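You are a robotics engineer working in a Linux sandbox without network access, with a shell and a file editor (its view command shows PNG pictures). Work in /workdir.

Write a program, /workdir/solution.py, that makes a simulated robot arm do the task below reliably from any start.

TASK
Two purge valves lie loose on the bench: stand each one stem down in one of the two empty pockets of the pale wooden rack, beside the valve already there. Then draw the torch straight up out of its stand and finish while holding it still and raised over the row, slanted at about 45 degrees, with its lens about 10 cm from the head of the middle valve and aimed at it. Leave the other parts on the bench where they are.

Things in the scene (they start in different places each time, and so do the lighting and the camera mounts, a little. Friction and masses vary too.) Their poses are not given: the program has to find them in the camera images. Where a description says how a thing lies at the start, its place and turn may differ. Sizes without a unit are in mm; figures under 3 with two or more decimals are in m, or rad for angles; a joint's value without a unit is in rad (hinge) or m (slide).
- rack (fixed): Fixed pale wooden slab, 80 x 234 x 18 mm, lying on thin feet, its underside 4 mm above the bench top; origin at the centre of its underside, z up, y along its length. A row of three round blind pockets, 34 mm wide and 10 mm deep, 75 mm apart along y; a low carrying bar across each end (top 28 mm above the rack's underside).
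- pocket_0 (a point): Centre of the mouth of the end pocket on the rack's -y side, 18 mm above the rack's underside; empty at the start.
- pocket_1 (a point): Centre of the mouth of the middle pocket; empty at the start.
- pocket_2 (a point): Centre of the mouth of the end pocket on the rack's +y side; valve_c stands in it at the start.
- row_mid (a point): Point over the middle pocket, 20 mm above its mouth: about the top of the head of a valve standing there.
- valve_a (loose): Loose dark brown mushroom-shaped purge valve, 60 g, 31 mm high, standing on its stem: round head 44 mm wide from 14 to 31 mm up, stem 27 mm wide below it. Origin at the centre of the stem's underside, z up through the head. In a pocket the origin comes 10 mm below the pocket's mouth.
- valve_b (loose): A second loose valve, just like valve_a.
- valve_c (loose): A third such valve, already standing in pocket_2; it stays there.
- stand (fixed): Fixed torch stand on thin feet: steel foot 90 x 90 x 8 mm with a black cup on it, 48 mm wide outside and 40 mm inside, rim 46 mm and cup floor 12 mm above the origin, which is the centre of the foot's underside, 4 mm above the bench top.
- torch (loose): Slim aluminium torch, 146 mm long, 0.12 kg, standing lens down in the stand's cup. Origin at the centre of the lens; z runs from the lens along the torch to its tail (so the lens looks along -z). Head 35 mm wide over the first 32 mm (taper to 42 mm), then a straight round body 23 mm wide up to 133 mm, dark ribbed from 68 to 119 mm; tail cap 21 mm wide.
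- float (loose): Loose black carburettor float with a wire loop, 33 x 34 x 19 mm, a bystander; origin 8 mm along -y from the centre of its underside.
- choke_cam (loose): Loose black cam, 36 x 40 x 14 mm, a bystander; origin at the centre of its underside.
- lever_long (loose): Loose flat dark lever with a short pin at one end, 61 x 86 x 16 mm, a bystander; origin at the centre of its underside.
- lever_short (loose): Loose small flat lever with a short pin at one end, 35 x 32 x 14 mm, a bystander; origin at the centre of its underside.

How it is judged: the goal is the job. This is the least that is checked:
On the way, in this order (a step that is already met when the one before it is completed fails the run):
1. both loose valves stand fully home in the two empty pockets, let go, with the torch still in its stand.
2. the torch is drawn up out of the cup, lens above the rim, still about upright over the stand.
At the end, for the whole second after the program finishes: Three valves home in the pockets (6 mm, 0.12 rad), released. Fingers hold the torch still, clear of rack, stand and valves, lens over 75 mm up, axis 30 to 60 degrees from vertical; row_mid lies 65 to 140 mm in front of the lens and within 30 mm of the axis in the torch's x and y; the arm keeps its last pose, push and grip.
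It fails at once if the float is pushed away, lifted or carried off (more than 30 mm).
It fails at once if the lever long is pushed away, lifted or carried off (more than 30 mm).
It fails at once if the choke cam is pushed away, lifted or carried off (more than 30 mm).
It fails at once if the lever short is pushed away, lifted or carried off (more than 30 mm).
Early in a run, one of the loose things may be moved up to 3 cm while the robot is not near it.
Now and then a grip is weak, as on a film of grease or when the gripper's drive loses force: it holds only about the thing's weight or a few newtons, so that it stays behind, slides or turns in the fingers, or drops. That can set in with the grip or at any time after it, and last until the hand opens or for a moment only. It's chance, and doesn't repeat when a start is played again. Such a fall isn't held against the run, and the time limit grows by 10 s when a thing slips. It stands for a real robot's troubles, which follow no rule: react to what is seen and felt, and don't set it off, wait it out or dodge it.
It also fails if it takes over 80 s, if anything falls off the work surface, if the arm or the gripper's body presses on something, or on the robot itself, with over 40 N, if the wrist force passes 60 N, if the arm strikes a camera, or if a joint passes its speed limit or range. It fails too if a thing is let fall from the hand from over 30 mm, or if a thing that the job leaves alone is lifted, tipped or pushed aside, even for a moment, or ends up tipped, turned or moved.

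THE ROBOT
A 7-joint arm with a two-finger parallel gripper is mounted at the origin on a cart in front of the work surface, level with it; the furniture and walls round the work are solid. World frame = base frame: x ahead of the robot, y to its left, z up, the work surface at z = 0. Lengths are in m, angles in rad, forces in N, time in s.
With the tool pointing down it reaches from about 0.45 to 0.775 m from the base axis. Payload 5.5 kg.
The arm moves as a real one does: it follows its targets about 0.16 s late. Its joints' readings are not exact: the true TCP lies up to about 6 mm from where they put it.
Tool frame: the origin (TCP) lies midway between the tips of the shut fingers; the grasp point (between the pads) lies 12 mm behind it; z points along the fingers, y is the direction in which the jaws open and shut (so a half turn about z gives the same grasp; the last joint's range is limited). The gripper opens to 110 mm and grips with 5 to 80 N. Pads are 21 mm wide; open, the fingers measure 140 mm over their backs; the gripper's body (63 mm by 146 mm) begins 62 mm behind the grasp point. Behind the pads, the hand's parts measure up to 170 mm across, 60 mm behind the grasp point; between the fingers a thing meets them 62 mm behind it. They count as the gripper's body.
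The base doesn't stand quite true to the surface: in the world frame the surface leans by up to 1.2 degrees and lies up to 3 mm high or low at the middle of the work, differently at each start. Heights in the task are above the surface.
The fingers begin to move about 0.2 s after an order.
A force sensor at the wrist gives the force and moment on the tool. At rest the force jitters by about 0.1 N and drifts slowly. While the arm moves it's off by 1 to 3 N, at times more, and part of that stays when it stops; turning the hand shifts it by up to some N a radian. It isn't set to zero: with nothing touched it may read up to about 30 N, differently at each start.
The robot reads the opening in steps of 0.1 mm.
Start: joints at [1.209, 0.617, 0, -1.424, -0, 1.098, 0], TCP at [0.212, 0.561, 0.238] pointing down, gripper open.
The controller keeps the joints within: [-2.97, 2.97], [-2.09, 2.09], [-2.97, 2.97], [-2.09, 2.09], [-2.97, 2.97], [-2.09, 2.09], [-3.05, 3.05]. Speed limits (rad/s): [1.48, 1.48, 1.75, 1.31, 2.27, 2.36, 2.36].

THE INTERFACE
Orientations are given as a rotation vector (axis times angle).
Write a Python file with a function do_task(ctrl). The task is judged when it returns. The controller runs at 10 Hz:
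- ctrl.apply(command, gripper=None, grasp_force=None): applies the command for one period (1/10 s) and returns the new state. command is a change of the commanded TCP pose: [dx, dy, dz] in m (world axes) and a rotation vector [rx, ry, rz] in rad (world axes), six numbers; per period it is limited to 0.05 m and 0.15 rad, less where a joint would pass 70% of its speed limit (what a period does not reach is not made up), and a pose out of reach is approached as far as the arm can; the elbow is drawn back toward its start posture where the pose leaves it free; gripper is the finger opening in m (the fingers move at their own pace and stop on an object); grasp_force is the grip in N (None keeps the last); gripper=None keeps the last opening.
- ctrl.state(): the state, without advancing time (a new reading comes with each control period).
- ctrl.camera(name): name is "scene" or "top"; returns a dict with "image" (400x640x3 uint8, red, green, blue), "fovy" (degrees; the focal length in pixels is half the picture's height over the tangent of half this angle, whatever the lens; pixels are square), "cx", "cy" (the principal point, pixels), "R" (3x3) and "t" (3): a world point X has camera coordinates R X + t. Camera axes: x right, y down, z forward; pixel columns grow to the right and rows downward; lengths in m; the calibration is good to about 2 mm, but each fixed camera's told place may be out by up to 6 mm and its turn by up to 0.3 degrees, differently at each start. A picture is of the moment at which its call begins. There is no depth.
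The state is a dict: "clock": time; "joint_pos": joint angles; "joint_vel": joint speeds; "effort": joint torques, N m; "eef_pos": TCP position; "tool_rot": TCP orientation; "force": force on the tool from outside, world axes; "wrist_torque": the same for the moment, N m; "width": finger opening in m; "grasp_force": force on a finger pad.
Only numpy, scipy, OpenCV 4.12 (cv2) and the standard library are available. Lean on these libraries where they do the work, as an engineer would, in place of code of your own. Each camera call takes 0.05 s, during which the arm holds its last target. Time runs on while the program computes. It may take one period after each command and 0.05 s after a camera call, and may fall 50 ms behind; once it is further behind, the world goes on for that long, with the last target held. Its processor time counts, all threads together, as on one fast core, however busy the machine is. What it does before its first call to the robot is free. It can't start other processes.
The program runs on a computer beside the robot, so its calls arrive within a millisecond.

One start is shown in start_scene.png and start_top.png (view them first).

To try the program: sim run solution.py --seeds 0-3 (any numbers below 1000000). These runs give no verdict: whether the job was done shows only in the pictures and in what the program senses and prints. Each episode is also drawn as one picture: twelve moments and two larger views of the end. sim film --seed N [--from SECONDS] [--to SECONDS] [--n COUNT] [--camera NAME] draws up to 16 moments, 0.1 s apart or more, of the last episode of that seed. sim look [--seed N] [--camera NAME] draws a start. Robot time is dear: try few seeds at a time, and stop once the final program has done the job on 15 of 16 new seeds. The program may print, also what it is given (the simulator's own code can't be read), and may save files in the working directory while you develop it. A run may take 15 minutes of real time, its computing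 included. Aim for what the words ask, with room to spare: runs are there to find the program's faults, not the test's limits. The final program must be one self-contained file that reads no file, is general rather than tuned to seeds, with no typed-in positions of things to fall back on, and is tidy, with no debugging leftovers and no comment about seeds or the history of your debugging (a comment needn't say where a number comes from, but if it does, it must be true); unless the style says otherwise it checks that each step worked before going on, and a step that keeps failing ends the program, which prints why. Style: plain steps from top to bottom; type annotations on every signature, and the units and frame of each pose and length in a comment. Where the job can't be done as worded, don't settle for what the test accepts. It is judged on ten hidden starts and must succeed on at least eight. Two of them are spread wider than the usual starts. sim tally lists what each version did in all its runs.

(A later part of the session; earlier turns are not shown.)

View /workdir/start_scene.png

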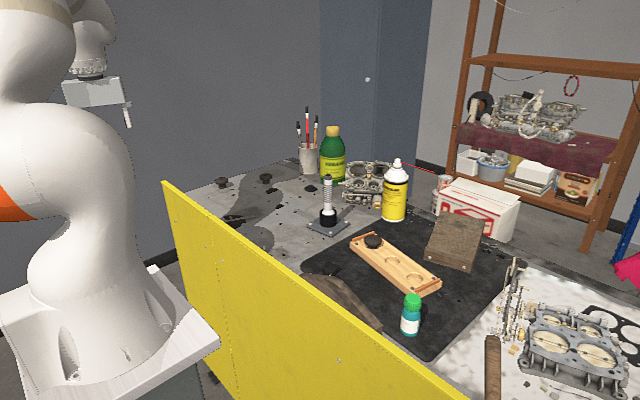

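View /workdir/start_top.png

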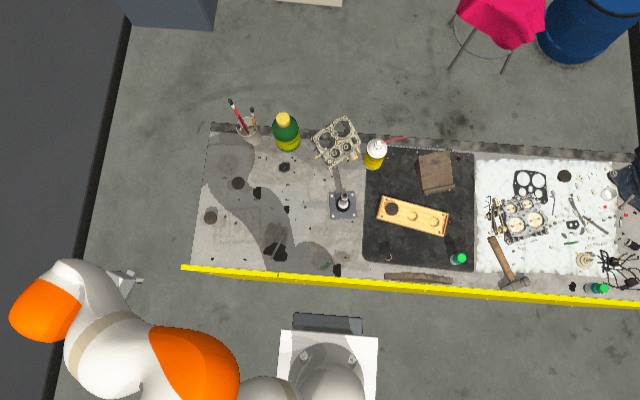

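```bash
cd /workdir && sed -n 1,640p src.py
```

```bash
cd /workdir && sed -n 640,1240p src.py
```

```text
"""Stand two purge valves in the rack, then draw the torch and aim it at the middle valve.

The top camera finds the things. It and the arm's readings are both out by more than a pocket's
clearance, so heights are found by touch, and the scene camera compares what is in the hand with
where it has to go. Lengths are in m, angles in rad and forces in N. The world frame is the robot's base.
"""
from __future__ import annotations

from dataclasses import dataclass
from typing import Any, Callable, Sequence

import cv2
import numpy as np
from scipy.spatial.transform import Rotation

Array = np.ndarray
UP = np.array([0.0, 0.0, 1.0])
LEVEL = np.array([1.0, 1.0, 0.0])  # keeps the horizontal part of a vector

# Heights above the bench top, m.
RACK_TOP = 0.022
STAND_PLATE_TOP = 0.012
CUP_FLOOR = 0.016
CUP_RIM = 0.050

# Sizes, m.
POCKET_PITCH = 0.075
POCKET_DEPTH = 0.010
VALVE_HEIGHT = 0.031
VALVE_RIM = 0.024  # from the stem's underside to the widest part of the head
HEAD_RADIUS = 0.022
STEM_RADIUS = 0.013
TORCH_LENGTH = 0.146
PAD_SETBACK = 0.012  # from the TCP to the middle of the pads

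LYING_PITCH = 0.4  # rad by which the axis of a valve on its side rises toward its head

# The part of the bench that is searched, world frame, m.
SEARCH_X = (0.30, 0.82)
SEARCH_Y = (-0.52, 0.56)

# The hand keeps between the board at the bench's front and the tall clutter at its back; world x, m.
FRONT_LIMIT = 0.335
BACK_LIMIT = 0.705

TRAVEL_Z = 0.12  # TCP height (world frame, m) at which the hand's body passes over the torch
OVER_TORCH_Z = 0.20  # TCP height (world frame, m) at which the fingers do
VALVE_HANG = 0.016  # m from the TCP down to the underside of a held valve's stem
VALVE_OPENING = 0.068  # m
RELEASE_OPENING = 0.052  # m
VALVE_GRIP = 18.0  # N; light, so that the valve gives way if it meets the rack hard
TORCH_GRIP = 60.0  # N
AIM_DISTANCE = 0.100  # m from the lens to the head of the middle valve
TRIES = 5


class StepFailed(Exception):
    """A step did not work; the message says why."""


# ---------------------------------------------------------------- geometry

def flat(angle: float) -> Array:
    """The horizontal unit vector at an azimuth (rad, world frame)."""
    return np.array([np.cos(angle), np.sin(angle), 0.0])


def azimuth(vector: Array) -> float:
    """The azimuth (rad) of a vector in the world frame."""
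    return float(np.arctan2(vector[1], vector[0]))


def spacing(a: Array, b: Array) -> Array:
    """Horizontal distance (m) between world points (m)."""
    return np.linalg.norm((a - b)[..., :2], axis=-1)


def wrap(angle: float, low: float, period: float) -> float:
    """The angle (rad) from low upward that differs from the given one by whole periods (rad)."""
    return low + (angle - low) % period


def box(origin: Array, rot: Array, low: Sequence[float], high: Sequence[float]) -> Array:
    """World corners (m) of a box that spans low to high (m) in the frame (origin, rot)."""
    corners = np.array(np.meshgrid(*zip(low, high))).reshape(3, -1).T
    return origin + corners @ rot.T


def rings(origin: Array, axis: Array, profile: Sequence[tuple[float, float]]) -> Array:
    """World points (m) of a round part, given as (distance along the axis, radius) pairs in m."""
    u = np.cross(axis, np.eye(3)[np.argmin(np.abs(axis))])
    u /= np.linalg.norm(u)
    turn = np.linspace(0, 2 * np.pi, 24, endpoint=False)[:, None]
    circle = np.cos(turn) * u + np.sin(turn) * np.cross(axis, u)
    return np.vstack([origin + along * axis + radius * circle for along, radius in profile])


def valve_parts(origin: Array, axis: Array = UP) -> list[Array]:
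    """Head and stem of a valve whose stem's underside is at origin (world frame, m)."""
    return [rings(origin, axis, [(0.018, 0.019), (0.022, 0.0215), (0.029, 0.0215)]),
            rings(origin, axis, [(0.0, STEM_RADIUS), (0.018, STEM_RADIUS)])]


def torch_parts(lens: Array, axis: Array) -> list[Array]:
    """Head and body of the torch, from its lens (world frame, m) and the unit vector to its tail."""
    return [rings(lens, axis, [(0.0, 0.0175), (0.032, 0.0175), (0.042, 0.0115)]),
            rings(lens, axis, [(0.042, 0.0115), (0.133, 0.0115), (TORCH_LENGTH, 0.0105)])]


def finger_parts(tcp: Array, rot: Array, opening: float) -> list[Array]:
    """Both fingers, for a TCP (world frame, m), tool axes rot and an opening in m."""
    return [box(tcp, rot, (-0.0105, side * opening / 2, -0.060), (0.0105, side * (opening / 2 + 0.015), 0.0))
            for side in (-1, 1)]


def over_rack(pockets: Array, point: Array) -> bool:
    """Whether a point lies over the slab of the rack with these pockets (world frame, m)."""
    row = flat(azimuth(pockets[2] - pockets[0]))
    offset = point - pockets[1]
    return bool(abs(offset @ row) < 0.117 and abs(offset @ np.cross(row, UP)) < 0.040)


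# ---------------------------------------------------------------- pictures

class View:
    """One picture with its camera's calibration."""

    def __init__(self, ctrl: Any, name: str) -> None:
        shot = ctrl.camera(name)
        self.image = shot["image"].astype(np.float32)
        self.light = brightness(self.image)
        self.rot = np.array(shot["R"])  # world axes to camera axes
        self.eye = -self.rot.T @ np.array(shot["t"])  # world frame, m
        self.focal = self.image.shape[0] / 2 / np.tan(np.radians(shot["fovy"]) / 2)  # pixels
        self.centre = np.array([shot["cx"], shot["cy"]])  # pixels

    def project(self, points: Array) -> Array:
        """Pixels of world points (m)."""
        local = (points - self.eye) @ self.rot.T
        return self.focal * local[..., :2] / local[..., 2:] + self.centre

    def at_height(self, pixel: Array, z: float) -> Array:
        """The world point (m) at height z (m) that is seen at a pixel."""
        ray = self.rot.T @ np.append((pixel - self.centre) / self.focal, 1.0)
        return self.eye + ray * (z - self.eye[2]) / ray[2]

    def plan(self, z: float, cell: float) -> tuple[Array, Array]:
        """The bench resampled at height z (m) in square cells (m), and each cell's world point (m)."""
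        x, y = np.meshgrid(np.arange(*SEARCH_X, cell), np.arange(*SEARCH_Y, cell), indexing="ij")
        points = np.stack([x, y, np.full_like(x, z)], axis=-1)
        return sample(self.image, self.project(points)), points

    def colour(self, point: Array, radius: float) -> Array:
        """Mean colour of a level disc (centre in world m, radius in m)."""
        disc = rings(point, UP, [(0.0, radius / 2), (0.0, radius)])
        return sample(self.image, self.project(disc)[None])[0].mean(axis=0)


def sample(image: Array, pixels: Array) -> Array:
    """Image values at a 2-D array of fractional pixels."""
    return cv2.remap(image, pixels.astype(np.float32), None, cv2.INTER_LINEAR, borderMode=cv2.BORDER_REPLICATE)


def brightness(image: Array) -> Array:
    """Mean of red, green and blue."""
    return (image[..., 0] + image[..., 1] + image[..., 2]) / 3


def warmth(image: Array) -> Array:
    """Red minus blue: high on wood, lit or shaded, and low on grey and black things."""
    return image[..., 0] - image[..., 2]


def outline(view: View, parts: list[Array], hidden_by: Sequence[Array] = ()) -> tuple[Array, Array]:
    """Pixels along the silhouette of some convex parts (world points, m), and its outward normals."""
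    hulls = []
    for part in [*parts, *hidden_by]:
        corner = cv2.convexHull(view.project(part).astype(np.float32))[:, 0].astype(float)
        side = np.roll(corner, -1, axis=0) - corner
        length = np.linalg.norm(side, axis=1) + 1e-9
        hulls.append((corner, side, length, side[:, ::-1] * [1, -1] / length[:, None]))
    pixels, normals = [], []
    for i, (corner, side, length, normal) in enumerate(hulls[:len(parts)]):
        ends = np.cumsum(length)
        walk = np.arange(0.4, ends[-1], 0.8)
        k = np.searchsorted(ends, walk)
        along = corner[k] + side[k] * (1 - (ends[k] - walk) / length[k])[:, None]
        seen = np.ones(len(k), bool)
        for j, (other_corner, _, _, other_normal) in enumerate(hulls):
            if j != i:
                outside = along @ other_normal.T - np.sum(other_corner * other_normal, axis=1)
                seen &= outside.max(axis=1) > (0.3 if j < len(parts) else 1.0)
        pixels.append(along[seen])
        normals.append(normal[k][seen])
    return np.vstack(pixels), np.vstack(normals)


def edge_steps(feature: Array, pixels: Array, normals: Array) -> Array:
    """How much a feature image rises outward across an outline, at each of its pixels."""
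    return sample(feature, pixels + 0.8 * normals) - sample(feature, pixels - 0.8 * normals)


def crispness(view: View, pixels: Array, normals: Array, full: float = 25.0) -> Array:
    """From 0 to 1, for each row of pixels: how well an outline lies along colour edges of either sign.

    full is the step in colour that counts as a clear edge.
    """
    across = brightness(np.abs(edge_steps(view.image, pixels, normals)))
    along = brightness(np.abs(edge_steps(view.image, pixels, normals[:, ::-1] * [1, -1])))
    return np.tanh(np.maximum(across - along, 0) / full).mean(axis=1)


def best_shift(score: Callable[[Array], Array], reach: float) -> tuple[Array, float]:
    """The picture shift (pixels) within reach (pixels) that scores best, and its score."""
    best = np.zeros(2)
    for span, pitch in ((reach, 0.5), (0.4, 0.1)):
        steps = np.arange(-span, span + 1e-6, pitch)
        shifts = best + np.stack(np.meshgrid(steps, steps), axis=-1).reshape(-1, 2)
        scores = score(shifts[:, None])
        best = shifts[np.argmax(scores)]
    return best, float(scores.max())


def match_hollow(feature: Array, pixels: Array, normals: Array, reach: float, full: float) -> tuple[Array, float]:
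    """Shift (pixels) that lays an outline round a patch where the feature is low, and the fit from 0 to 1.

    full is the rise of the feature that counts as a clear edge.
    """
    return best_shift(lambda shifts: np.tanh(edge_steps(feature, pixels + shifts, normals) / full).mean(axis=1), reach)


def match_edges(view: View, pixels: Array, normals: Array, reach: float, full: float = 25.0) -> tuple[Array, float]:
    """Shift (pixels) that lays an outline on edges of either sign, and the fit from 0 to 1."""
    return best_shift(lambda shifts: crispness(view, pixels + shifts, normals, full), reach)


def peaks(score: Array, count: int, apart: int) -> list[tuple[int, int]]:
    """Cells of the highest scores, more than some cells apart, best first."""
    score = score.astype(np.float32)
    found = []
    for _ in range(count):
        row, column = np.unravel_index(np.argmax(score), score.shape)
        found.append((row, column))
        cv2.circle(score, (int(column), int(row)), apart, float(score.min()), -1)
    return found


def shifted(plan: Array, offset: Array) -> Array:
    """A plan in which each cell holds the value that lies at an offset (cells along x, y) from it."""
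    move = np.array([[1, 0, -offset[1]], [0, 1, -offset[0]]], np.float32)
    return cv2.warpAffine(plan, move, plan.shape[1::-1], borderMode=cv2.BORDER_REPLICATE)


def disc_mean(plan: Array, cells: int) -> Array:
    """A plan averaged over discs that are some cells wide."""
    disc = cv2.getStructuringElement(cv2.MORPH_ELLIPSE, (cells, cells)).astype(np.float32)
    return cv2.filter2D(plan, -1, disc / disc.sum())


def best_strips(plan: Array, cell: float, half_length: float, half_width: float) -> tuple[Array, Array]:
    """For each cell (m): how well a strip (m) centred there stands out in a plan, and its azimuth (rad)."""
    border = 0.015
    extent = int((half_length + 2 * border) / cell)
    offset = np.stack(np.mgrid[-extent:extent + 1, -extent:extent + 1], axis=-1) * cell
    headings = np.radians(np.arange(0, 180, 6))
    scores = []
    for heading in headings:
        along, across = np.abs(offset @ flat(heading)[:2]), np.abs(offset @ flat(heading + np.pi / 2)[:2])
        strip = (along < half_length) & (across < half_width)
        rim = (along < half_length + border) & (across < half_width + border) & ~strip
        scores.append(cv2.filter2D(plan.astype(np.float32), -1, strip / strip.sum() - rim / rim.sum()))
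    return np.max(scores, axis=0), headings[np.argmax(scores, axis=0)]


# ---------------------------------------------------------------- finding things

@dataclass(eq=False)
class Valve:
    """A loose valve as the cameras see it."""

    origin: Array  # middle of the stem's underside by the top camera, world frame, m
    axis: Array  # unit vector from the stem to the head, world axes
    shift: Array  # pixels from where that puts it in the scene picture to where it is seen there
    side_fit: float  # how clear it is in the scene picture, 0 to 1
    fit: float  # how much it looks like a valve, 0 to 1
    fallen: bool = False  # it has left its first place and may rest on something


@dataclass
class Bench:
    """What is known of the bench. Points are in the world frame, m."""

    top: View  # the first pictures, with the arm out of the way
    scene: View
    lookout: Array  # the TCP's position when they were taken
    pockets: Array  # the three mouths, by the top camera
    scene_pockets: Array  # the same by the scene camera
    filled: list[int]  # the pockets that hold a valve
    stand: Array  # the bench under the stand's middle, by the top camera
    valves: list[Valve]  # those still loose
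    felt: list[tuple[Array, Array]]  # points that were touched: by the top camera, and by the arm's readings
    hand_shift: Array  # pixels from where the scene camera should see the hand to where it does

    def for_arm(self, point: Array) -> tuple[Array, float]:
        """Where the arm's readings should put a point of the top camera, and how far its height may be out (m)."""
        if not self.felt:
            return point, 0.018
        seen, felt = min(self.felt, key=lambda pair: spacing(pair[0], point))
        return point + felt - seen, 0.004 + 0.025 * spacing(seen, point)

    def scene_shift(self) -> Array:
        """Pixels from where the top camera's points should be in the scene picture to about where they are."""
        return self.scene.project(self.scene_pockets[1]) - self.scene.project(self.pockets[1])


def fit_rack(view: View, middle: Array, heading: float, reach: float) -> Array:
    """Mouths of pockets 0, 1 and 2 (world frame, m) from the rack's silhouette in one picture.

    middle is within reach (pixels) of the middle mouth (world frame, m); heading is about the row's azimuth (rad).
    """
    row = flat(heading)
    rot = np.column_stack([np.cross(row, UP), row, UP])
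    wood = [box(middle, rot, (-0.040, -0.117, -0.018), (0.040, 0.117, 0.0)),
            box(middle, rot, (-0.035, 0.110, 0.0), (0.035, 0.117, 0.010)),
            box(middle, rot, (-0.035, -0.117, 0.0), (0.035, -0.110, 0.010))]
    pixels, normals = outline(view, wood, valve_parts(middle + POCKET_PITCH * row - POCKET_DEPTH * UP))
< truncated lines 327-375 >
...s(plan)
    spots = np.clip(cv2.morphologyEx(plan.min(axis=-1), cv2.MORPH_TOPHAT, np.ones((6, 6))) / 70, 0, 1)
    spots = cv2.GaussianBlur(spots, (0, 0), 0.7)
    busy = np.clip(cv2.morphologyEx(light, cv2.MORPH_GRADIENT, np.ones((2, 2))) / 40, 0, 1)
    score = np.zeros_like(light)
    for turn in np.radians(np.arange(0, 90, 5)):
        sides = turn + np.arange(4) * np.pi / 2
        screws = [shifted(spots, 0.051 / cell * flat(a + np.pi / 4)) for a in sides]
        plate = [shifted(busy, 0.039 / cell * flat(a + b)) for a in sides for b in (-0.35, 0.35)]
        three = (np.sum(screws, axis=0) - 0.7 * np.min(screws, axis=0)) / 3.3  # the torch may hide one
        score = np.maximum(score, three - 0.7 * np.mean(plate, axis=0))
    darkest = cv2.erode(light, np.ones((3, 3)))
    cup = np.mean([shifted(darkest, 0.022 / cell * flat(a)) for a in np.radians(np.arange(0, 360, 30))], axis=0)
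    score *= np.clip((130 - cup) / 70, 0, 1) * (points[..., 0] < BACK_LIMIT + 0.02)
    if score.max() < 0.3:
        raise StepFailed("the torch stand is not in the top picture")
    return points[peaks(score, 1, 1)[0]] * LEVEL


def valve_likeness(colours: Array, top: View, pockets: Array) -> Array:
    """From 0 to 1: how like colours are to the valve in pocket 2, which shows a valve's colour in this light."""
    ratio = np.log((colours + 1) / top.colour(pockets[2] + 0.02 * UP, 0.012))
    shade = brightness(ratio)
    tint = np.linalg.norm(ratio - shade[..., None], axis=-1)
    return np.exp(-(tint / 0.2) ** 2 - (shade / np.where(shade > 0, 0.5, 0.75)) ** 2)


def valve_from_side(scene: View, origin: Array, axis: Array, shift: Array, reach: float,
                    strict: float = 1.0) -> tuple[Array, float]:
    """A dark valve's shift (pixels) from a pose (world frame, m) in the scene picture, and the fit from 0 to 1.

    It is sought within reach (pixels) of the given shift. A strict above 1 asks for stronger edges.
    """
    pixels, normals = outline(scene, valve_parts(origin, axis))
    more, fit = match_hollow(np.log(scene.light + 30), pixels + shift, normals, reach, 0.3 * strict)
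    return shift + more, fit


def fit_valve(top: View, scene: View, bench: Bench, spot: Array, axis: Array, reach: float,
              strict: float = 1.0) -> Valve:
    """The valve with a given axis that best fits both pictures within reach (pixels) of a spot (world frame, m)."""
    rim_height = VALVE_RIM * axis[2] - np.vstack(valve_parts(np.zeros(3), axis))[:, 2].min()
    rim_height += RACK_TOP * over_rack(bench.pockets, spot)
    rim = top.at_height(top.project(spot), rim_height)
    move, top_fit = match_edges(top, *outline(top, valve_parts(rim - VALVE_RIM * axis, axis)), reach, 25.0 * strict)
    origin = top.at_height(top.project(rim) + move, rim_height) - VALVE_RIM * axis
    shift, side_fit = valve_from_side(scene, origin, axis, bench.scene_shift(), 4.0, strict)
    return Valve(origin, axis, shift, side_fit, top_fit * np.sqrt(max(side_fit, 0.1)))


def find_standing_valves(top: View, scene: View, bench: Bench) -> list[Valve]:
    """Round heads outside the rack's pockets, likeliest valve first."""
    cell = 0.003
    plan, points = top.plan(VALVE_RIM, cell)
    light, inner = brightness(plan), disc_mean(plan, 11)
    inner_light = brightness(inner)
    score = np.zeros_like(light)
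    for angle in np.linspace(0, 2 * np.pi, 20, endpoint=False):
        inside, outside = (np.abs(shifted(light, r / cell * flat(angle)) - inner_light) for r in (0.017, 0.027))
        score += np.clip((outside - 2 * inside) / (0.25 * inner_light + 5), -1, 1) / 20

    # In a broad shadow a valve is as dark as a stain, so its colour is also judged against the bench round it.
    ground = cv2.morphologyEx(light, cv2.MORPH_CLOSE, np.ones((27, 27)))
    lit = np.clip(ground / np.percentile(ground, 70) / 0.85, 0.35, 1)[..., None]
    score *= np.maximum(*(valve_likeness(c, bench.top, bench.pockets) for c in (inner, inner / lit))) ** 2
    for pocket in bench.pockets:
        score[spacing(points, pocket) < 0.03] = 0
    valves = []
    for peak in peaks(score, 6, 14):
        valves.append(fit_valve(top, scene, bench, points[peak], UP, 1.5))
        valves[-1].fit *= score[peak]
    return sorted(valves, key=lambda valve: -valve.fit)


def changes(top: View, bench: Bench, z: float, cell: float) -> tuple[Array, Array, Array]:
    """A plan at height z (m) in cells (m), how much each cell has changed (0 to 1), and its world point (m)."""
    plan, points = top.plan(z, cell)
    change = np.clip((np.abs(plan - bench.top.plan(z, cell)[0]).max(axis=-1) - 6) / 12, 0, 1)
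    for pocket in bench.pockets[bench.filled]:
        change[spacing(points, pocket) < 0.03] = 0
    return plan, change, points


def find_valves_again(top: View, scene: View, bench: Bench) -> list[Valve]:
    """The loose valves in any pose: where they were, or where the picture has changed."""
    plan, change, points = changes(top, bench, VALVE_RIM, 0.003)
    score = disc_mean(change * valve_likeness(disc_mean(plan, 3), bench.top, bench.pockets), 15)
    spots = [points[peak] for peak in peaks(score, 3, 12) if score[peak] > 0.12]
    spots += [valve.origin + VALVE_RIM * valve.axis for valve in bench.valves]
    lying = [np.cos(LYING_PITCH) * flat(a) + np.sin(LYING_PITCH) * UP for a in np.radians(np.arange(0, 360, 12))]
    found = []
    for spot in spots:
        poses = [fit_valve(top, scene, bench, spot, axis, 4.0, strict=4.0) for axis in [UP, -UP, *lying]]
        best = max(poses, key=lambda pose: pose.fit)
        if best.fit > 0.1: print("  poses", spot.round(3), np.round([p.fit for p in poses], 2).tolist())  #D
        valve = fit_valve(top, scene, bench, best.origin + VALVE_RIM * best.axis, best.axis, 1.0)
        valve.fit *= valve_likeness(top.colour(valve.origin + 0.02 * valve.axis, 0.008), bench.top, bench.pockets)
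        valve.fallen = not any(spacing(valve.origin, v.origin) < 0.035 and not v.fallen for v in bench.valves)
        found.append(valve)
    found.sort(key=lambda valve: -valve.fit)
    distinct = [v for i, v in enumerate(found) if all(spacing(v.origin, w.origin) > 0.03 for w in found[:i])]
    print("  again", [(v.origin.round(3), v.axis.round(2), round(v.fit, 2)) for v in distinct])  #D
    valves = [valve for valve in distinct if valve.fit > 0.12][:3 - len(bench.filled)]
    if not valves:
        raise StepFailed("no loose valve is to be seen")
    return valves


def find_fallen_torch(top: View, scene: View, bench: Bench) -> tuple[Array, Array]:
    """Lens (world frame, m) and direction to the tail of the torch where it has fallen."""
    def lens_and_axis(pose: Array) -> tuple[Array, Array]:
        """pose holds the torch's middle (world frame, m) and its azimuth and pitch toward the tail (rad)."""
        axis = np.cos(pose[4]) * flat(pose[3]) + np.sin(pose[4]) * UP
        return pose[:3] - TORCH_LENGTH / 2 * axis, axis

    def fit(view: View, pose: Array, reach: float) -> tuple[Array, float]:
        """Shift within reach (pixels) and fit of such a pose in a picture."""
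        pixels, normals = outline(view, torch_parts(*lens_and_axis(pose)))
        return match_edges(view, pixels + (bench.scene_shift() if view is scene else 0), normals, reach, 50.0)

    # It is a strip that has changed since the start, and its plain head is brighter than its ribbed tail.
    cell = 0.004
    _, change, points = changes(top, bench, 0.015, cell)
    score, headings = best_strips(change, cell, TORCH_LENGTH / 2, 0.015)
    guesses = []
    for peak in peaks(score, 3, 12):
        for heading in headings[peak] + np.arange(-0.16, 0.17, 0.04):
            move, _ = fit(top, np.r_[points[peak], heading, 0.0], 5.0)
            middle = top.at_height(top.project(points[peak]) + move, 0.015)
            ends = [sum(brightness(top.colour(middle + side * along * flat(heading), 0.007))
                        for along in (0.015, 0.03, 0.045, 0.065)) for side in (-1, 1)]
            pose = np.r_[middle, heading + np.pi * (ends[1] > ends[0]), -0.05]
            move, top_fit = fit(top, pose, 3.0)
            guesses.append((top_fit, top.project(middle) + move, pose[3]))
    top_fit, pixel, heading = max(guesses, key=lambda guess: guess[0])
    if top_fit < 0.2:
        raise StepFailed("the torch is not to be seen")

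    # It lies flat on the bench, unless the rack or the stand is under it.
    poses = [np.r_[top.at_height(pixel, 0.015), heading, -0.05]]
    lens, axis = lens_and_axis(poses[0])
    if any(over_rack(bench.pockets, point) or spacing(point, bench.stand) < 0.05
           for point in lens + np.outer(np.linspace(0, TORCH_LENGTH, 8), axis)):
        poses += [np.r_[top.at_height(pixel, z), heading, pitch] for z in np.arange(0.022, 0.065, 0.007)
                  for pitch in np.arange(-0.6, 0.61, 0.1) if z - TORCH_LENGTH / 2 * abs(pitch) > 0.005]
    best = max(poses, key=lambda pose: fit(scene, pose, 1.5)[1])
    print("  fallen torch", best.round(3), top_fit, fit(scene, best, 1.5))  #D
    return lens_and_axis(best)


# ---------------------------------------------------------------- the arm

LINKS = (0.36, 0.0, 0.42, 0.0, 0.40, 0.0, 0.284)  # m from each joint to the next, or to the TCP
JOINT_AXES = np.array([[0, 0, 1], [0, 1, 0], [0, 0, 1], [0, -1, 0], [0, 0, 1], [0, 1, 0], [0, 0, 1]], float)
JOINT_SPEEDS = np.array([1.48, 1.48, 1.75, 1.31, 2.27, 2.36, 2.36])  # rad/s
NEAREST_REACH = 0.45  # m from the base's axis
PERIOD = 0.1  # s
TOUCH_SPEED = 0.006  # m/s; the arm is stiff, so contact is made slowly
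TOUCH_FORCE = 2.5  # N
STIFFNESS = 40000.0  # N/m, roughly, of the arm against the bench


def leaning(angle: float, toward: float) -> Array:
    """Rotation vector (rad, world axes) that tips the hand's back by an angle toward an azimuth (rad)."""
    return angle * np.cross(UP, flat(toward))


def tool_rotation(yaw: float, lean: Array) -> Rotation:
    """Tool axes: pointing down with the jaws along azimuth yaw (rad), then turned by lean (rad, world axes)."""
    jaws = flat(yaw)
    return Rotation.from_rotvec(lean) * Rotation.from_matrix(np.column_stack([np.cross(jaws, -UP), jaws, -UP]))


def jacobian(joints: Array) -> Array:
    """TCP velocity (m/s and rad/s, world axes) for unit speed of each joint, at joint angles in rad."""
    rot, point, columns = np.eye(3), np.zeros(3), []
    for turn, axis, link in zip(Rotation.from_rotvec(JOINT_AXES * joints[:, None]).as_matrix(), JOINT_AXES, LINKS):
        columns.append((point, rot @ axis))
        rot = rot @ turn
        point = point + rot[:, 2] * link
    origins, axes = np.array(columns).transpose(1, 0, 2)
    return np.hstack([np.cross(axes, point - origins), axes]).T


def on_path(start: Array, end: Array, share: float) -> Array:
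    """A point of the path from start to end (world frame, m): straight, but bent away from the robot's base."""
    point = start + share * (end - start)
    least = min(NEAREST_REACH, np.hypot(*start[:2]), np.hypot(*end[:2]))
    return max(np.hypot(*point[:2]), least) * flat(azimuth(point)) + point[2] * UP


class Arm:
    """Keeps the commanded pose: the TCP by the arm's readings (world frame, m), yaw and lean (rad)."""

    def __init__(self, ctrl: Any) -> None:
        self.ctrl = ctrl
        self.state = ctrl.state()
        self.tcp = np.array(self.state["eef_pos"])
        self.rot = Rotation.from_rotvec(self.state["tool_rot"])
        self.yaw = wrap(azimuth(self.rot.as_matrix()[:, 1]), azimuth(self.tcp) - np.pi / 2, 2 * np.pi)
        self.lean = np.zeros(3)
        self.held_width = 0.0  # opening (m) when the thing in the hand was gripped; zero if there is none

    def say(self, message: str) -> None:
        """Print a message with the time."""
        print(f"{self.state['clock']:.1f} s: {message}.")

    def step(self, tcp: Array, rot: Rotation | None = None, opening: float | None = None,
             grip: float | None = None) -> None:
        """Command a pose (world frame, m), and perhaps an opening (m) and a grip (N), for one period."""
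        rot = self.rot if rot is None else rot
        self.state = self.ctrl.apply(np.r_[tcp - self.tcp, (rot * self.rot.inv()).as_rotvec()], opening, grip)
        self.tcp, self.rot = np.array(tcp), rot
        if self.state["width"] < self.held_width / 2:
            self.held_width = 0.0
            raise StepFailed("it slipped out of the fingers")

    def wait(self, seconds: float) -> Array:
        """Hold still; returns the mean wrist force (N, world axes)."""
        forces = []
        for _ in range(round(seconds / PERIOD)):
            self.step(self.tcp)
            forces.append(self.state["force"])
        return np.mean(forces, axis=0)

    def open(self, opening: float) -> None:
        """Let go of anything held and set the fingers to an opening (m)."""
        self.held_width = 0.0
        self.step(self.tcp, opening=opening)
        self.wait(0.4)

    def grip(self, force: float, least: float, most: float) -> None:
        """Close with a force (N) and check that the thing gripped is from least to most wide (m)."""
        self.step(self.tcp, opening=most + 0.006, grip=force)
        self.step(self.tcp, opening=most)
        self.step(self.tcp, opening=0.0)
        self.wait(0.3)
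        print(f"  width {self.state['width'] * 1e3:.1f}")  #D
        if not least < self.state["width"] < most:
            raise StepFailed(f"the fingers closed to {self.state['width'] * 1000:.1f} mm, which is the wrong width")
        self.held_width = self.state["width"]

    def move(self, tcp: Array, yaw: float | None = None, lean: Array | None = None, speed: float = 0.45,
             opening: float | None = None, settle: bool = True, reach: float = 0.0) -> None:
        """Go smoothly to a pose (world frame, m and rad) at up to speed (m/s).

        The hand turns about the point that lies reach (m) ahead of the TCP.
        """
        yaw = self.yaw if yaw is None else yaw
        lean = self.lean if lean is None else lean
        start_yaw, start_lean, free_force = self.yaw, self.lean, self.state["force"]
        start = self.tcp + self.rot.apply(reach * UP)
        end = tcp + tool_rotation(yaw, lean).apply(reach * UP)

        def pose(time: float) -> tuple[Array, Rotation, float, Array]:
            """TCP (world frame, m), tool axes, yaw and lean (rad) at a share of the move's time."""
            share = time * time * (3 - 2 * time)
            now_yaw, now_lean = start_yaw + share * (yaw - start_yaw), start_lean + share * (lean - start_lean)
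            rot = tool_rotation(now_yaw, now_lean)
            return on_path(start, end, share) - rot.apply(reach * UP), rot, now_yaw, now_lean

        length = np.linalg.norm(end - start)
        turn = max(abs(yaw - start_yaw), 1.8 * np.linalg.norm(lean - start_lean))
        periods = np.ceil(max(1.5 * length / speed, 2 * np.sqrt(length), 1.1 * turn, PERIOD) / PERIOD)
        time = 0.0
        while time < 1 - 1e-6:
```

```text
        while time < 1 - 1e-6:
            # Slow down wherever a joint would come near the speed at which the controller cuts commands short.
            stride = min(1 / periods, 1 - time)
            point, rot, _, _ = pose(time + stride)
            twist = np.r_[point - self.tcp, (rot * self.rot.inv()).as_rotvec()] / PERIOD
            rates = np.linalg.lstsq(jacobian(np.array(self.state["joint_pos"])), twist, rcond=None)[0]
            time += stride / np.clip(np.max(np.abs(rates) / JOINT_SPEEDS) / 0.55, 1, 8)
            point, rot, self.yaw, self.lean = pose(time)
            self.step(point, rot, opening)
        if settle:
            self.settle(free_force)

    def settle(self, free_force: Array) -> None:
        """Wait for the arm to arrive, and make up what the controller may have cut from the commands.

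        free_force is the wrist's reading (N, world axes) with nothing touched.
        """
        goal, rot = self.tcp, self.rot
        for _ in range(20):
            before = np.array(self.state["eef_pos"])
            self.step(goal, rot)
            tcp, actual = np.array(self.state["eef_pos"]), Rotation.from_rotvec(self.state["tool_rot"])
            if self.state["force"][2] - free_force[2] > 18.0:
                self.step(tcp + 0.003 * UP)
                raise StepFailed("the hand met something")
            if np.linalg.norm(goal - tcp) < 0.0005 and (rot * actual.inv()).magnitude() < 0.004:
                return
            if np.linalg.norm(tcp - before) < 0.0001 and np.max(np.abs(self.state["joint_vel"])) < 0.04:
                self.tcp, self.rot = tcp, actual
        raise StepFailed("the arm does not reach its target")

    def touch_down(self, lowest: float, speed: float = TOUCH_SPEED) -> tuple[float, Array]:
        """Sink at speed (m/s) until something pushes back, or to TCP height lowest (world frame, m), and ease off.

        Returns the TCP height reached (m) and the push (N, world axes), which is zero if nothing was met.
        """
        quiet = [self.wait(0.1)] * 3
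        while self.tcp[2] > lowest:
            self.step(np.r_[self.tcp[:2], max(self.tcp[2] - speed * PERIOD, lowest)])
            push = self.state["force"] - np.median(quiet[-6:-1], axis=0)
            if push[2] > TOUCH_FORCE or np.hypot(*push[:2]) > TOUCH_FORCE:
                z = self.state["eef_pos"][2]
                self.step(np.r_[self.tcp[:2], z + 0.003])
                self.step(np.r_[self.tcp[:2], z + 0.001])
                return z + push[2] / STIFFNESS, push
            quiet.append(self.state["force"])
        return lowest, np.zeros(3)


def choose_yaw(arm: Arm, bench: Bench, spot: Array, wanted: float, opening: float, low: Array) -> float:
    """Azimuth of the jaws (rad) near wanted that keeps the hand clear at a spot (world frame, m).

    low holds world points (m) that the fingers must miss when they stand at an opening (m).
    """
    line = np.outer(np.arange(-0.1, 0.1, 0.005) + spot[1], [0, 1, 0])
    low = np.vstack([low, line + [FRONT_LIMIT, 0, 0]])
    tall = np.vstack([rings(bench.stand, UP, [(0.0, 0.015)]), line + [BACK_LIMIT, 0, 0]])

    def cost(yaw: float) -> float:
        axes = np.column_stack([flat(yaw), flat(yaw + np.pi / 2)])
        total = np.sin(yaw - wanted) ** 2 + 0.05 * abs(yaw - arm.yaw)
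        for points, half, room in ((low, (opening / 2 + 0.015, 0.0105), 0.008), (tall, (0.078, 0.032), 0.02)):
            beyond = np.abs((points - spot) @ axes) - half
            gap = np.min(np.linalg.norm(np.maximum(beyond, 0), axis=1) + np.minimum(beyond.max(axis=1), 0))
            total += 3 * max(0.0, 1 - gap / room) ** 2
        return total

    return min(azimuth(spot) + np.pi / 2 + np.radians(np.arange(-120, 121, 5)), key=cost)


def travel(arm: Arm, bench: Bench, goal: Array, yaw: float, speed: float = 0.45, opening: float | None = None) -> None:
    """Rise, cross the bench round or over the torch, and stop high over goal (world frame, m), jaws at yaw (rad)."""
    def clear(route: list[Array]) -> bool:
        """Whether the fingers miss the torch and the clutter along some TCP positions (world frame, m)."""
        path = np.array([on_path(a, b, s) for a, b in zip([arm.tcp, *route], route) for s in np.linspace(0, 1, 30)])
        detours_fit = all(np.hypot(*via[:2]) > NEAREST_REACH and via[0] < BACK_LIMIT - 0.07 for via in route[:-1])
        return detours_fit and np.min(spacing(path, bench.stand)) > 0.088

    end = np.r_[goal[:2], max(goal[2], TRAVEL_Z)]
    beside = [bench.stand + side * flat(azimuth(bench.stand)) + TRAVEL_Z * UP for side in (-0.10, 0.10, -0.13, 0.13)]
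    route = next(filter(clear, [[end], *([via, end] for via in beside)]), None)
    height = TRAVEL_Z
    if route is None:
        height = OVER_TORCH_Z + VALVE_HANG
        route = [np.r_[goal[:2], max(goal[2], height)]]
    if arm.tcp[2] < height - 0.001:
        arm.move(np.r_[arm.tcp[:2], height], speed=speed, settle=False)
    for i, point in enumerate(route):
        share = 1 / (len(route) - i)
        arm.move(point, arm.yaw + share * (yaw - arm.yaw), np.zeros(3), speed=speed, opening=opening, settle=False)


def look_from_afar(arm: Arm, bench: Bench) -> tuple[View, View]:
    """Let go, take the arm back to where it hides nothing, and take a top and a scene picture."""
    if arm.held_width and arm.tcp[2] > 0.07:
        raise StepFailed("what is in the hand is too high to be let go")
    arm.open(max(arm.state["width"], RELEASE_OPENING))
    travel(arm, bench, bench.lookout, azimuth(bench.lookout) + np.pi / 2)
    arm.move(arm.tcp)
    return View(arm.ctrl, "top"), View(arm.ctrl, "scene")


def measure_hand_shift(arm: Arm, bench: Bench, opening: float) -> None:
    """Move the fingers to an opening (m) and see from the change where the hand is in the scene picture."""
    before, was = View(arm.ctrl, "scene"), arm.state["width"]
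    arm.open(opening)
    after = View(arm.ctrl, "scene")
    change = np.clip((np.abs(after.light - before.light) - 3) / 10, 0, 1)
    tcp, rot = np.array(arm.state["eef_pos"]), arm.rot.as_matrix()
    pixels, normals = outline(after, finger_parts(tcp, rot, was) + finger_parts(tcp, rot, arm.state["width"]))
    near_tips = pixels[:, 1] > after.project(tcp + 0.04 * UP)[1]
    shift, fit = match_hollow(-change, pixels[near_tips], normals[near_tips], 5.0, 0.7)
    print(f"  hand shift {shift.round(1)} fit {fit:.2f}")  #D
    if fit > 0.35 and np.abs(shift).max() < 4.8:
        bench.hand_shift = shift


# ---------------------------------------------------------------- the valves

def rack_points(bench: Bench, half_width: float, along: Sequence[float]) -> Array:
    """World points (m) of lines across the rack, half_width (m) to each side, at places along it (m)."""
    row = flat(azimuth(bench.pockets[2] - bench.pockets[0]))
    return np.array([bench.pockets[1] + a * row + b * np.cross(row, UP)
                     for a in along for b in np.linspace(-half_width, half_width, 11)])


def things_beside(bench: Bench, valve: Valve) -> Array:
    """World points (m) of the known things other than a valve that stand as high as its head."""
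    heads = [*bench.pockets[bench.filled], *(other.origin for other in bench.valves if other is not valve)]
    points = [rings(head, UP, [(0.0, HEAD_RADIUS)]) for head in heads] + [rings(bench.stand, UP, [(0.0, 0.05)])]
    if not over_rack(bench.pockets, valve.origin):
        points.append(rack_points(bench, 0.040, np.linspace(-0.117, 0.117, 30)))
    return np.vstack(points)


def follow_valves(arm: Arm, bench: Bench) -> None:
    """Update the places of the standing valves that the arm does not hide, in case one has been moved."""
    seen = find_standing_valves(View(arm.ctrl, "top"), View(arm.ctrl, "scene"), bench)
    for i, valve in enumerate(bench.valves):
        near = [v for v in seen if v.fit > 0.75 * valve.fit and spacing(v.origin, valve.origin) < 0.04]
        print("  follow", [(round(v.fit, 2), round(spacing(v.origin, valve.origin) * 1e3)) for v in near])  #D
        if near and not valve.fallen and spacing(near[0].origin, valve.origin) > 0.003:
            bench.valves[i] = near[0]


def check_valve_unmoved(scene: View, valve: Valve) -> None:
    """Check that the scene camera still sees a valve where it was."""
    near_shift, near_fit = valve_from_side(scene, valve.origin, UP, valve.shift, 1.0)
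    _, far_fit = valve_from_side(scene, valve.origin, UP, valve.shift, 10.0)
    print(f"  hover {near_fit:.2f} {far_fit:.2f} was {valve.side_fit:.2f} {(near_shift - valve.shift).round(1)}")  #D
    if np.linalg.norm(near_shift - valve.shift) > 1.2 or near_fit < max(far_fit - 0.08, 0.5 * valve.side_fit):
        raise StepFailed("the valve is no longer where it was seen")


def grip_valve(arm: Arm) -> None:
    """Close on a valve's head."""
    arm.grip(VALVE_GRIP, 0.037, 0.046)


def pick_valve(arm: Arm, bench: Bench, valve: Valve, may_have_moved: bool) -> None:
    """Feel for the top of a standing valve and grip its head."""
    head = valve.origin + VALVE_HEIGHT * UP
    spot, doubt = bench.for_arm(head)
    doubt += 0.012 * valve.fallen
    sight = flat(azimuth(spot - bench.scene.eye))
    yaw = choose_yaw(arm, bench, head, azimuth(sight) + np.pi / 2, VALVE_OPENING, things_beside(bench, valve))
    travel(arm, bench, spot, yaw, opening=VALVE_OPENING)
    arm.move(np.r_[spot[:2], TRAVEL_Z])
    if may_have_moved:
        check_valve_unmoved(View(arm.ctrl, "scene"), valve)
    measure_hand_shift(arm, bench, 0.0)

    def corrected(point: Array, trust_along_sight: float) -> Array:
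        """A TCP position (world frame, m) moved to where the scene camera puts the head at that height."""
        error = bench.scene.at_height(bench.scene.project(head) + valve.shift - bench.hand_shift, point[2]) - point
        error -= (1 - trust_along_sight) * (error @ sight) * sight
        return point + error if valve.side_fit > 0.4 and np.linalg.norm(error) < 0.025 else point

    # The scene camera tells left from right at once, and near from far when the height has been felt.
    spot = corrected(spot, 0.0)
    arm.move(spot + doubt * UP)
    level, push = arm.touch_down(spot[2] - doubt - 0.004)
    if not push.any():
        raise StepFailed("no valve was felt under the fingers")
    centre = corrected(np.r_[spot[:2], level], 0.75)
    print(f"  head {(head * 1e3).round(1)} level {level * 1e3:.1f} vs {spot[2] * 1e3:.1f} error {((centre - spot) * 1e3).round(1)} push {push.round(1)}")  #D
    if not valve.fallen:
        bench.felt.append((head, centre))

    arm.step(arm.tcp + 0.002 * UP, opening=VALVE_OPENING)
    arm.move(centre + 0.005 * UP, settle=False)
    arm.wait(0.1)
    arm.move(centre - (VALVE_HEIGHT - VALVE_HANG) * UP)
    grip_valve(arm)


def stem_on_rack(arm: Arm, bench: Bench) -> tuple[Array | None, float]:
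    """Where the scene camera places the held valve's stem as it rests on the rack (world frame, m), if it sees it.

    Also returns how far the valve has slid up in the fingers (m).
    """
    scene = View(arm.ctrl, "scene")
    tcp, rot = np.array(arm.state["eef_pos"]), arm.rot.as_matrix()
    fingers = finger_parts(tcp, rot, arm.state["width"])
    cocked = arm.state["width"] < arm.held_width - 0.001  # a head that tips between the pads lets them close
    fits = []
    for tip in np.arange(-0.6, 0.61, 0.15) if cocked else [0.0]:
        axis = Rotation.from_rotvec(tip * rot[:, 0]).apply(UP)
        origin = tcp + (VALVE_RIM - VALVE_HANG) * UP - VALVE_RIM * axis
        pixels, normals = outline(scene, valve_parts(origin, axis), fingers)
        lower = normals[:, 1] > -0.5  # the part that has wood behind it
        shift, fit = match_hollow(warmth(scene.image), pixels[lower] + bench.hand_shift, normals[lower], 8.0, 40.0)
        fits.append((fit, tip, origin, shift))
    fit, tip, origin, shift = max(fits, key=lambda entry: entry[0])
    print(f"  stem shift {shift.round(1)} fit {fit:.2f} tip {tip:.2f}")  #D
    if fit < 0.3:
        return None, 0.0
    height = RACK_TOP + 0.001 + STEM_RADIUS * abs(np.sin(tip))  # an upright stem appears about 1 mm above the wood
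    stem = scene.at_height(scene.project(origin) + bench.hand_shift + shift, height)
    rise = scene.project(origin + 0.001 * UP) - scene.project(origin)
    return stem, 0.001 * shift[1] / rise[1]


def sink_valve(arm: Arm, goal: Array, sight: Array) -> None:
    """Sink the held valve into the pocket; with the TCP at goal (world frame, m) its stem is in the mouth.

    The chamfer pushes toward the pocket. On flat wood, places round goal are tried, mostly along
    sight, the scene camera's level line of sight (unit vector, world axes).
    """
    aside = np.cross(sight, UP)
    search = [0.006 * sight, -0.006 * sight, 0.006 * aside, -0.006 * aside, 0.011 * sight, -0.011 * sight]
    arm.move(arm.tcp + 0.002 * UP, settle=False)
    arm.move(goal + 0.002 * UP)
    for _ in range(12):
        z, push = arm.touch_down(goal[2] - POCKET_DEPTH + 0.0007)
        depth, sideways = goal[2] - z, push * LEVEL
        print(f"  depth {depth * 1e3:.1f} push {push.round(1)}")  #D
        if depth > POCKET_DEPTH - 0.002:
            return
        if depth > 0.0006 and np.linalg.norm(sideways) > 0.25 * push[2]:
            arm.move(arm.tcp + 0.002 * sideways / np.linalg.norm(sideways))
        elif depth > 0.004:  # the stem is in, and the fingertips have met the rack
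            return
        elif search:
            arm.move(np.r_[arm.tcp[:2], goal[2] + 0.0015], settle=False)
            arm.move(goal + search.pop(0) + 0.0015 * UP)
        else:
            break
    raise StepFailed("the stem does not go into the pocket")


def seat_valve(arm: Arm, bench: Bench, index: int, margin: float) -> None:
    """Carry the held valve to a pocket, stand it there and let go; it may hang low in the fingers by margin (m)."""
    pocket = bench.pockets[index]
    sight = flat(azimuth(pocket - bench.scene.eye))
    across = flat(azimuth(bench.pockets[2] - bench.pockets[0]) + np.pi / 2)
    beside = -0.025 * np.sign(across @ sight) * across
    low = np.vstack([rack_points(bench, 0.035, (-0.105, -0.111, -0.117)),
                     *(rings(mouth, UP, [(0.0, HEAD_RADIUS)]) for mouth in bench.pockets[bench.filled])])
    yaw = choose_yaw(arm, bench, pocket, azimuth(sight) + np.pi / 2, RELEASE_OPENING, low)

    # Rest the stem on the wood beside the pocket: at a known height, one camera can place it.
    spot, doubt = bench.for_arm(pocket + beside + VALVE_HANG * UP)
    travel(arm, bench, spot, yaw, speed=0.35)
    arm.move(spot + (doubt + margin) * UP)
    for _ in range(TRIES):
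        level, push = arm.touch_down(spot[2] - doubt - VALVE_HANG - 0.004)
        if not push.any():
            raise StepFailed("the rack was not felt under the valve")
        arm.move(np.r_[arm.tcp[:2], level])
        stem, slid = stem_on_rack(arm, bench)
        print(f"  rack level {level * 1e3:.1f} expected {spot[2] * 1e3:.1f} slid {slid * 1e3:.1f} push {push.round(1)}")  #D
< truncated lines 273-286 >
...s(slid) < 0.006:  # it sat in the fingers as it was gripped
        bench.felt.append((pocket, np.r_[arm.tcp[:2], level - VALVE_HANG]))
    arm.open(RELEASE_OPENING)
    arm.move(np.r_[arm.tcp[:2], TRAVEL_Z], settle=False)


def valve_is_home(scene: View, bench: Bench, index: int) -> bool:
    """Whether the scene picture shows a valve standing fully down in a pocket."""
    mouth = bench.scene_pockets[index]
    stem_in_view = rings(mouth, UP, [(-0.0035, STEM_RADIUS), (0.008, STEM_RADIUS)])
    pixels, normals = outline(scene, [valve_parts(mouth - POCKET_DEPTH * UP)[0], stem_in_view])
    shift, fit = match_hollow(warmth(scene.image), pixels, normals, 6.0, 40.0)
    print(f"  home {index} shift {shift.round(1)} fit {fit:.2f}")  #D
    return fit > 0.3 and abs(shift[0]) < 2.5 and -1.2 < shift[1] < 2.2


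def free_spot(top: View, bench: Bench, valve: Valve) -> Array:
    """A bare point of the bench (world frame, m) near the first valve's old place, with room to its left."""
    plan, points = top.plan(0.0, 0.005)
    clutter = disc_mean(cv2.morphologyEx(brightness(plan), cv2.MORPH_GRADIENT, np.ones((2, 2))), 17)
    home = bench.felt[0][0] if bench.felt else valve.origin
    radius = np.linalg.norm(points, axis=-1)
    cost = clutter / 200 + spacing(points, home) + (points[..., 1] > home[1])
    cost += (points[..., 0] < FRONT_LIMIT + 0.14) + (points[..., 0] > BACK_LIMIT - 0.10) + (radius > 0.66)
    hand = points + 0.06 * np.cross(UP, points) / radius[..., None]
    near = cost < 1
    gaps = spacing(hand[near][:, None], things_beside(bench, valve)[::3]).min(axis=1)
    cost[near] += 5 * np.maximum(0.11 - gaps, 0)
    return points[peaks(-cost, 1, 1)[0]]


def turn_valve_up(arm: Arm, bench: Bench, valve: Valve, top: View) -> None:
    """Set a valve that lies on its side on its stem, or one that stands on its head on its side."""
    site, site_doubt = bench.for_arm(free_spot(top, bench, valve))
    if valve.axis[2] > 0:
        hold, doubt = bench.for_arm(valve.origin + VALVE_RIM * valve.axis)
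        away, slant, widths = azimuth(-valve.axis), 0.0, (0.034, 0.046)
    else:
        hold, doubt = bench.for_arm(valve.origin + 0.005 * valve.axis)
        away, slant, widths = azimuth(hold) + np.pi / 2, 0.6, (0.018, 0.032)

    # Grip across the valve. The jaws' axis is the hinge about which the hand will tip, toward azimuth away.
    yaw = wrap(away + np.pi / 2, azimuth(hold), np.pi)
    lean = leaning(slant, away + np.pi)
    tcp = hold + tool_rotation(yaw, lean).apply(0.009 * UP)
    travel(arm, bench, tcp, yaw, opening=0.062)
    arm.move(tcp + doubt * UP, lean=lean)
    arm.touch_down(tcp[2])
    arm.grip(VALVE_GRIP, *widths)

    # Swing it round so that the hand tips sideways to the arm, where it has the reach.
    left = azimuth(site) + np.pi / 2
    travel(arm, bench, site, wrap(yaw + left - away, left - np.pi, 2 * np.pi), speed=0.35)
    arm.move(site + (site_doubt + 0.024) * UP, lean=leaning(1.0, left))
    arm.touch_down(site[2] + 0.006)
    print(f"  turned up at {site.round(3)} tcp {arm.tcp.round(3)}")  #D
    arm.open(0.062)


def fill_pocket(arm: Arm, bench: Bench, index: int) -> None:
    """Stand a loose valve in a pocket, and look for the valves anew after any mishap."""
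    top = bench.top
    for attempt in range(TRIES):
        valve = min(bench.valves, key=lambda v: spacing(v.origin, arm.tcp) + (v.axis[2] < 0.9))
        try:
            if valve.axis[2] < 0.9:
                arm.say("a valve has fallen over and is turned up")
                turn_valve_up(arm, bench, valve, top)
            else:
                pick_valve(arm, bench, valve, may_have_moved=attempt < 2 and not valve.fallen)
                seat_valve(arm, bench, index, margin=0.007 + 0.002 * attempt)
                if not valve_is_home(View(arm.ctrl, "scene"), bench, index):
                    raise StepFailed("the valve is not seen in its pocket")
                bench.valves.remove(valve)
                break
        except StepFailed as why:
            arm.say(f"pocket {index}: {why}")
        top, scene = look_from_afar(arm, bench)
        if valve_is_home(scene, bench, index):
            bench.valves.remove(valve)
            break
        bench.valves = find_valves_again(top, scene, bench)
    else:
        raise StepFailed(f"pocket {index} could not be filled in {TRIES} tries")
    bench.filled.append(index)
    arm.say(f"a valve is home in pocket {index}")


# ---------------------------------------------------------------- the torch

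@dataclass
class Hold:
    """How the torch lies in the hand."""

    length: float  # m from the middle of the pads to the lens
    turn: float  # rad about the jaws' axis, from pointing the way the fingers do


def see_hold(arm: Arm, bench: Bench, expected: Hold, cameras: Sequence[str], most_turn: float) -> Hold:
    """How the cameras see the torch in the hand, turned by at most most_turn (rad) from what is expected."""
    slides = np.arange(-0.014, 0.050, 0.002)
    turns = expected.turn + np.arange(-most_turn, most_turn + 1e-6, 0.05)
    tcp, rot = np.array(arm.state["eef_pos"]), arm.rot.as_matrix()
    score = np.zeros((len(turns), len(slides)))
    for name in cameras:
        view = View(arm.ctrl, name)
        shift = bench.hand_shift if name == "scene" else view.project(tcp) - view.project(bench.for_arm(tcp)[0])
        for i, turn in enumerate(turns):
            axis = Rotation.from_rotvec(turn * rot[:, 1]).apply(-rot[:, 2])
            lens = tcp - PAD_SETBACK * rot[:, 2] - expected.length * axis
            in_fingers = rings(lens, axis, [(expected.length - 0.02, 0.02), (0.16, 0.02)])
            pixels, normals = outline(view, torch_parts(lens, axis), [in_fingers])
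            if len(pixels) > 0:
                moves = view.project(lens - np.outer(slides, axis)) - view.project(lens)
                aside = moves[-1, ::-1] * [1, -1] / np.linalg.norm(moves[-1])
                moves = shift + moves[:, None] + np.outer(np.arange(-1.5, 1.6, 0.5), aside)
                fits = crispness(view, pixels + moves.reshape(-1, 1, 2), normals).reshape(len(slides), -1)
                score[i] += fits.max(axis=1) / len(cameras)
    i, j = peaks(score - 0.15 * np.abs(turns - expected.turn)[:, None] - np.abs(slides), 1, 1)[0]
    print(f"  in hand slide {slides[j] * 1e3:.0f} turn {turns[i]:.2f} fit {score[i, j]:.2f}")  #D
    return Hold(expected.length + slides[j], turns[i]) if score[i, j] > 0.3 else expected


def torch_shift(bench: Bench) -> tuple[Array, float]:
    """Pixels from where the top camera puts the stand in the first scene picture to where it is, and the fit."""
    cup = rings(bench.stand, UP, [(STAND_PLATE_TOP, 0.024), (CUP_RIM, 0.024)])
    pixels, normals = outline(bench.scene, [*torch_parts(bench.stand + CUP_FLOOR * UP, UP), cup])
    return match_edges(bench.scene, pixels, normals, 7.0)


def torch_in_cup(scene: View, bench: Bench) -> bool:
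    """Whether the torch's bright head shows in the mouth of the black cup."""
    shift, _ = torch_shift(bench)
    front = bench.stand - 0.024 * flat(azimuth(bench.stand - scene.eye))
    mouth, wall = (sample(scene.light, (scene.project(rings(point, UP, [(0.0, 0.008)])) + shift)[None]).mean()
                   for point in (bench.stand + CUP_RIM * UP, front + 0.028 * UP))
    print(f"  cup {mouth:.0f} {wall:.0f}")  #D
    return mouth > 1.5 * wall + 15


def draw_torch(arm: Arm, bench: Bench) -> Hold:
    """Grip the torch from above and draw it straight up out of the cup."""
    hold = Hold(0.102, 0.0)
    body = bench.stand + (CUP_FLOOR + hold.length - PAD_SETBACK) * UP
    grasp, _ = bench.for_arm(body)
    sight = flat(azimuth(grasp - bench.scene.eye))
    arm.move(np.r_[arm.tcp[:2], max(OVER_TORCH_Z, arm.tcp[2])], opening=0.0, settle=False)
    arm.move(np.r_[grasp[:2], OVER_TORCH_Z], azimuth(sight) + 0.6)
    measure_hand_shift(arm, bench, 0.070)

    shift, fit = torch_shift(bench)
    aside = np.cross(sight, UP)
    error = (bench.scene.at_height(bench.scene.project(body) + shift - bench.hand_shift, grasp[2]) - grasp) @ aside
    print(f"  torch shift {shift.round(1)} fit {fit:.2f} error {error * 1e3:.1f}")  #D
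    if fit > 0.4 and abs(error) < 0.012:
        grasp = grasp + error * aside
    arm.move(grasp, speed=0.15)

    # Close lightly and give way to the cup before gripping hard.
    free = arm.wait(0.2)
    arm.grip(12.0, 0.019, 0.030)
    for _ in range(6):
        push = (arm.wait(0.1) - free) * LEVEL
        print(f"  cup push {push.round(1)}")  #D
        if np.linalg.norm(push) < 1.2:
            break
        arm.move(arm.tcp + 0.0015 * push / np.linalg.norm(push))
    arm.step(arm.tcp, grip=TORCH_GRIP)
    arm.wait(0.2)
    arm.move(arm.tcp + 0.065 * UP, speed=0.1)

    slid = see_hold(arm, bench, hold, ("scene",), 0.0).length - hold.length
    if slid > 0.014 or arm.state["grasp_force"] < TORCH_GRIP / 2:
        arm.say("the grip on the torch is weak, so it goes back into the cup")
        arm.step(arm.tcp, grip=8.0)
        z, _ = arm.touch_down(grasp[2] + slid + 0.005, speed=0.025)
        if z - grasp[2] - slid < 0.022:
            arm.open(0.060)
            raise StepFailed("the torch has to be gripped anew")
        arm.say("it meets the rim, so it is kept in the hand")
        arm.step(arm.tcp, grip=TORCH_GRIP)
    arm.move(np.r_[arm.tcp[:2], grasp[2] + 0.095 + max(slid, 0.0)], settle=False)
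    arm.say("the torch is out of its stand")
    return hold


def pick_up_torch(arm: Arm, bench: Bench, lens: Array, axis: Array) -> Hold:
    """Grip the fallen torch across its body and lift it; lens is in the world frame (m), axis points to the tail."""
    length = 0.075
    body, doubt = bench.for_arm(lens + length * axis)
    yaw = wrap(azimuth(axis) + np.pi / 2, azimuth(body), np.pi)
    travel(arm, bench, body, yaw, opening=0.050)
    arm.move(body + doubt * UP)
    z, push = arm.touch_down(body[2] - 0.002)
    if not push.any():
        z, _ = arm.touch_down(body[2] - 0.022, speed=TOUCH_SPEED / 2)  # the fingertips find what it lies on
    arm.move(np.r_[arm.tcp[:2], z + 0.003])
    arm.grip(TORCH_GRIP, 0.019, 0.030)
    arm.move(np.r_[arm.tcp[:2], 0.17], speed=0.2, settle=False)
    tail = arm.rot.inv().apply(axis)
    return Hold(length, float(np.arctan2(-tail[0], -tail[2])))


def aim_torch(arm: Arm, bench: Bench, first_hold: Hold) -> None:
    """Slant the held torch by 45 degrees, aim it at the middle valve and see that it keeps still."""
    target, _ = bench.for_arm(bench.pockets[1] + 0.020 * UP)

    def tail_toward(side: float) -> Array:
        """Unit vector (world axes) from lens to tail, with the tail toward an azimuth (rad)."""
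        return (flat(side) + UP) / np.sqrt(2)

    def wrist_strain(side: float) -> float:
        """How far (m) the wrist would be from the middle of its reach."""
        wrist = target + (AIM_DISTANCE + first_hold.length - PAD_SETBACK + LINKS[-1]) * tail_toward(side)
        return abs(np.hypot(*wrist[:2]) - 0.6)

    if abs(first_hold.turn) < np.pi / 4:
        # Held by the tail: the hand leans left, never into the clutter, and one finger lies under the torch.
        side = min(np.radians(np.arange(90, 136, 5)), key=wrist_strain)
        yaw, lean, turn = side, leaning(np.pi / 4, side), 0.0
    else:
        # Held across the body: the hand leans over the lens.
        yaw, turn = np.pi * (arm.yaw > np.pi / 2), np.copysign(np.pi / 2, first_hold.turn)
        side = yaw - turn
        lean = leaning(np.pi / 4, side + np.pi)

    hold = first_hold
    for _ in range(TRIES):
        rot = tool_rotation(yaw, lean) * Rotation.from_rotvec([0.0, turn - hold.turn, 0.0])
        tcp = target + (AIM_DISTANCE + hold.length) * tail_toward(side) + rot.apply(PAD_SETBACK * UP)
        arm.move(tcp, yaw, (rot * tool_rotation(yaw, np.zeros(3)).inv()).as_rotvec(), speed=0.25,
                 reach=hold.length * np.cos(turn))
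        arm.wait(0.3)
        seen = see_hold(arm, bench, first_hold, ("scene", "top"), 0.6)
        if abs(seen.length - hold.length) < 0.009 and abs(seen.turn - hold.turn) < 0.08:
            arm.wait(0.1)
            return
        arm.say("the torch has shifted in the fingers, so the aim is corrected")
        hold = seen
    raise StepFailed("the torch does not keep still in the fingers")


def shine_torch(arm: Arm, bench: Bench) -> None:
    """Take the torch and aim it, and take it again from wherever it is after any mishap."""
    fallen = None
    for _ in range(TRIES):
        try:
            hold = draw_torch(arm, bench) if fallen is None else pick_up_torch(arm, bench, *fallen)
            aim_torch(arm, bench, hold)
            return
        except StepFailed as why:
            arm.say(f"torch: {why}")
        if arm.held_width:
            raise StepFailed("the torch is in the hand but could not be aimed")
        arm.open(0.060)
        arm.move(np.r_[arm.tcp[:2], max(OVER_TORCH_Z, arm.tcp[2])], lean=np.zeros(3))
        if not torch_in_cup(View(arm.ctrl, "scene"), bench):
            top, scene = look_from_afar(arm, bench)
            fallen = None if torch_in_cup(scene, bench) else find_fallen_torch(top, scene, bench)
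    raise StepFailed(f"the torch could not be aimed in {TRIES} tries")


# ---------------------------------------------------------------- the job

def survey(arm: Arm) -> Bench:
    """Find the rack, the stand and the two loose valves while the arm is still out of the way."""
    top, scene = View(arm.ctrl, "top"), View(arm.ctrl, "scene")
    pockets, scene_pockets = find_pockets(top, scene)
    bench = Bench(top, scene, lookout=arm.tcp, pockets=pockets, scene_pockets=scene_pockets, filled=[2],
                  stand=find_stand(top), valves=[], felt=[], hand_shift=np.zeros(2))
    bench.valves = find_standing_valves(top, scene, bench)[:2]
    print([round(float(v.fit), 2) for v in bench.valves])  #D
    if bench.valves[1].fit < 0.1:
        raise StepFailed("two loose valves are not to be seen")
    return bench


def do_task(ctrl: Any) -> None:
    """Do the job, or stop and say why."""
    cv2.setNumThreads(1)
    arm = Arm(ctrl)
    try:
        # 1. Find the things.
        bench = survey(arm)

        # 2. Stand a valve in the middle pocket.
        fill_pocket(arm, bench, 1)

        # 3. Look for the other valve again and stand it in the end pocket.
        follow_valves(arm, bench)
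        if not bench.valves:
            bench.valves = find_valves_again(*look_from_afar(arm, bench), bench)
        fill_pocket(arm, bench, 0)

        # 4. Draw the torch and aim it.
        shine_torch(arm, bench)

        # 5. See that the valves are still home.
        scene = View(ctrl, "scene")
        if not all(valve_is_home(scene, bench, index) for index in range(3)):
            raise StepFailed("the torch is aimed, but not all three valves are seen home")
        arm.say("done: three valves are home and the torch is aimed at the middle one")
    except StepFailed as why:
        arm.say(f"stopped: {why}")
```

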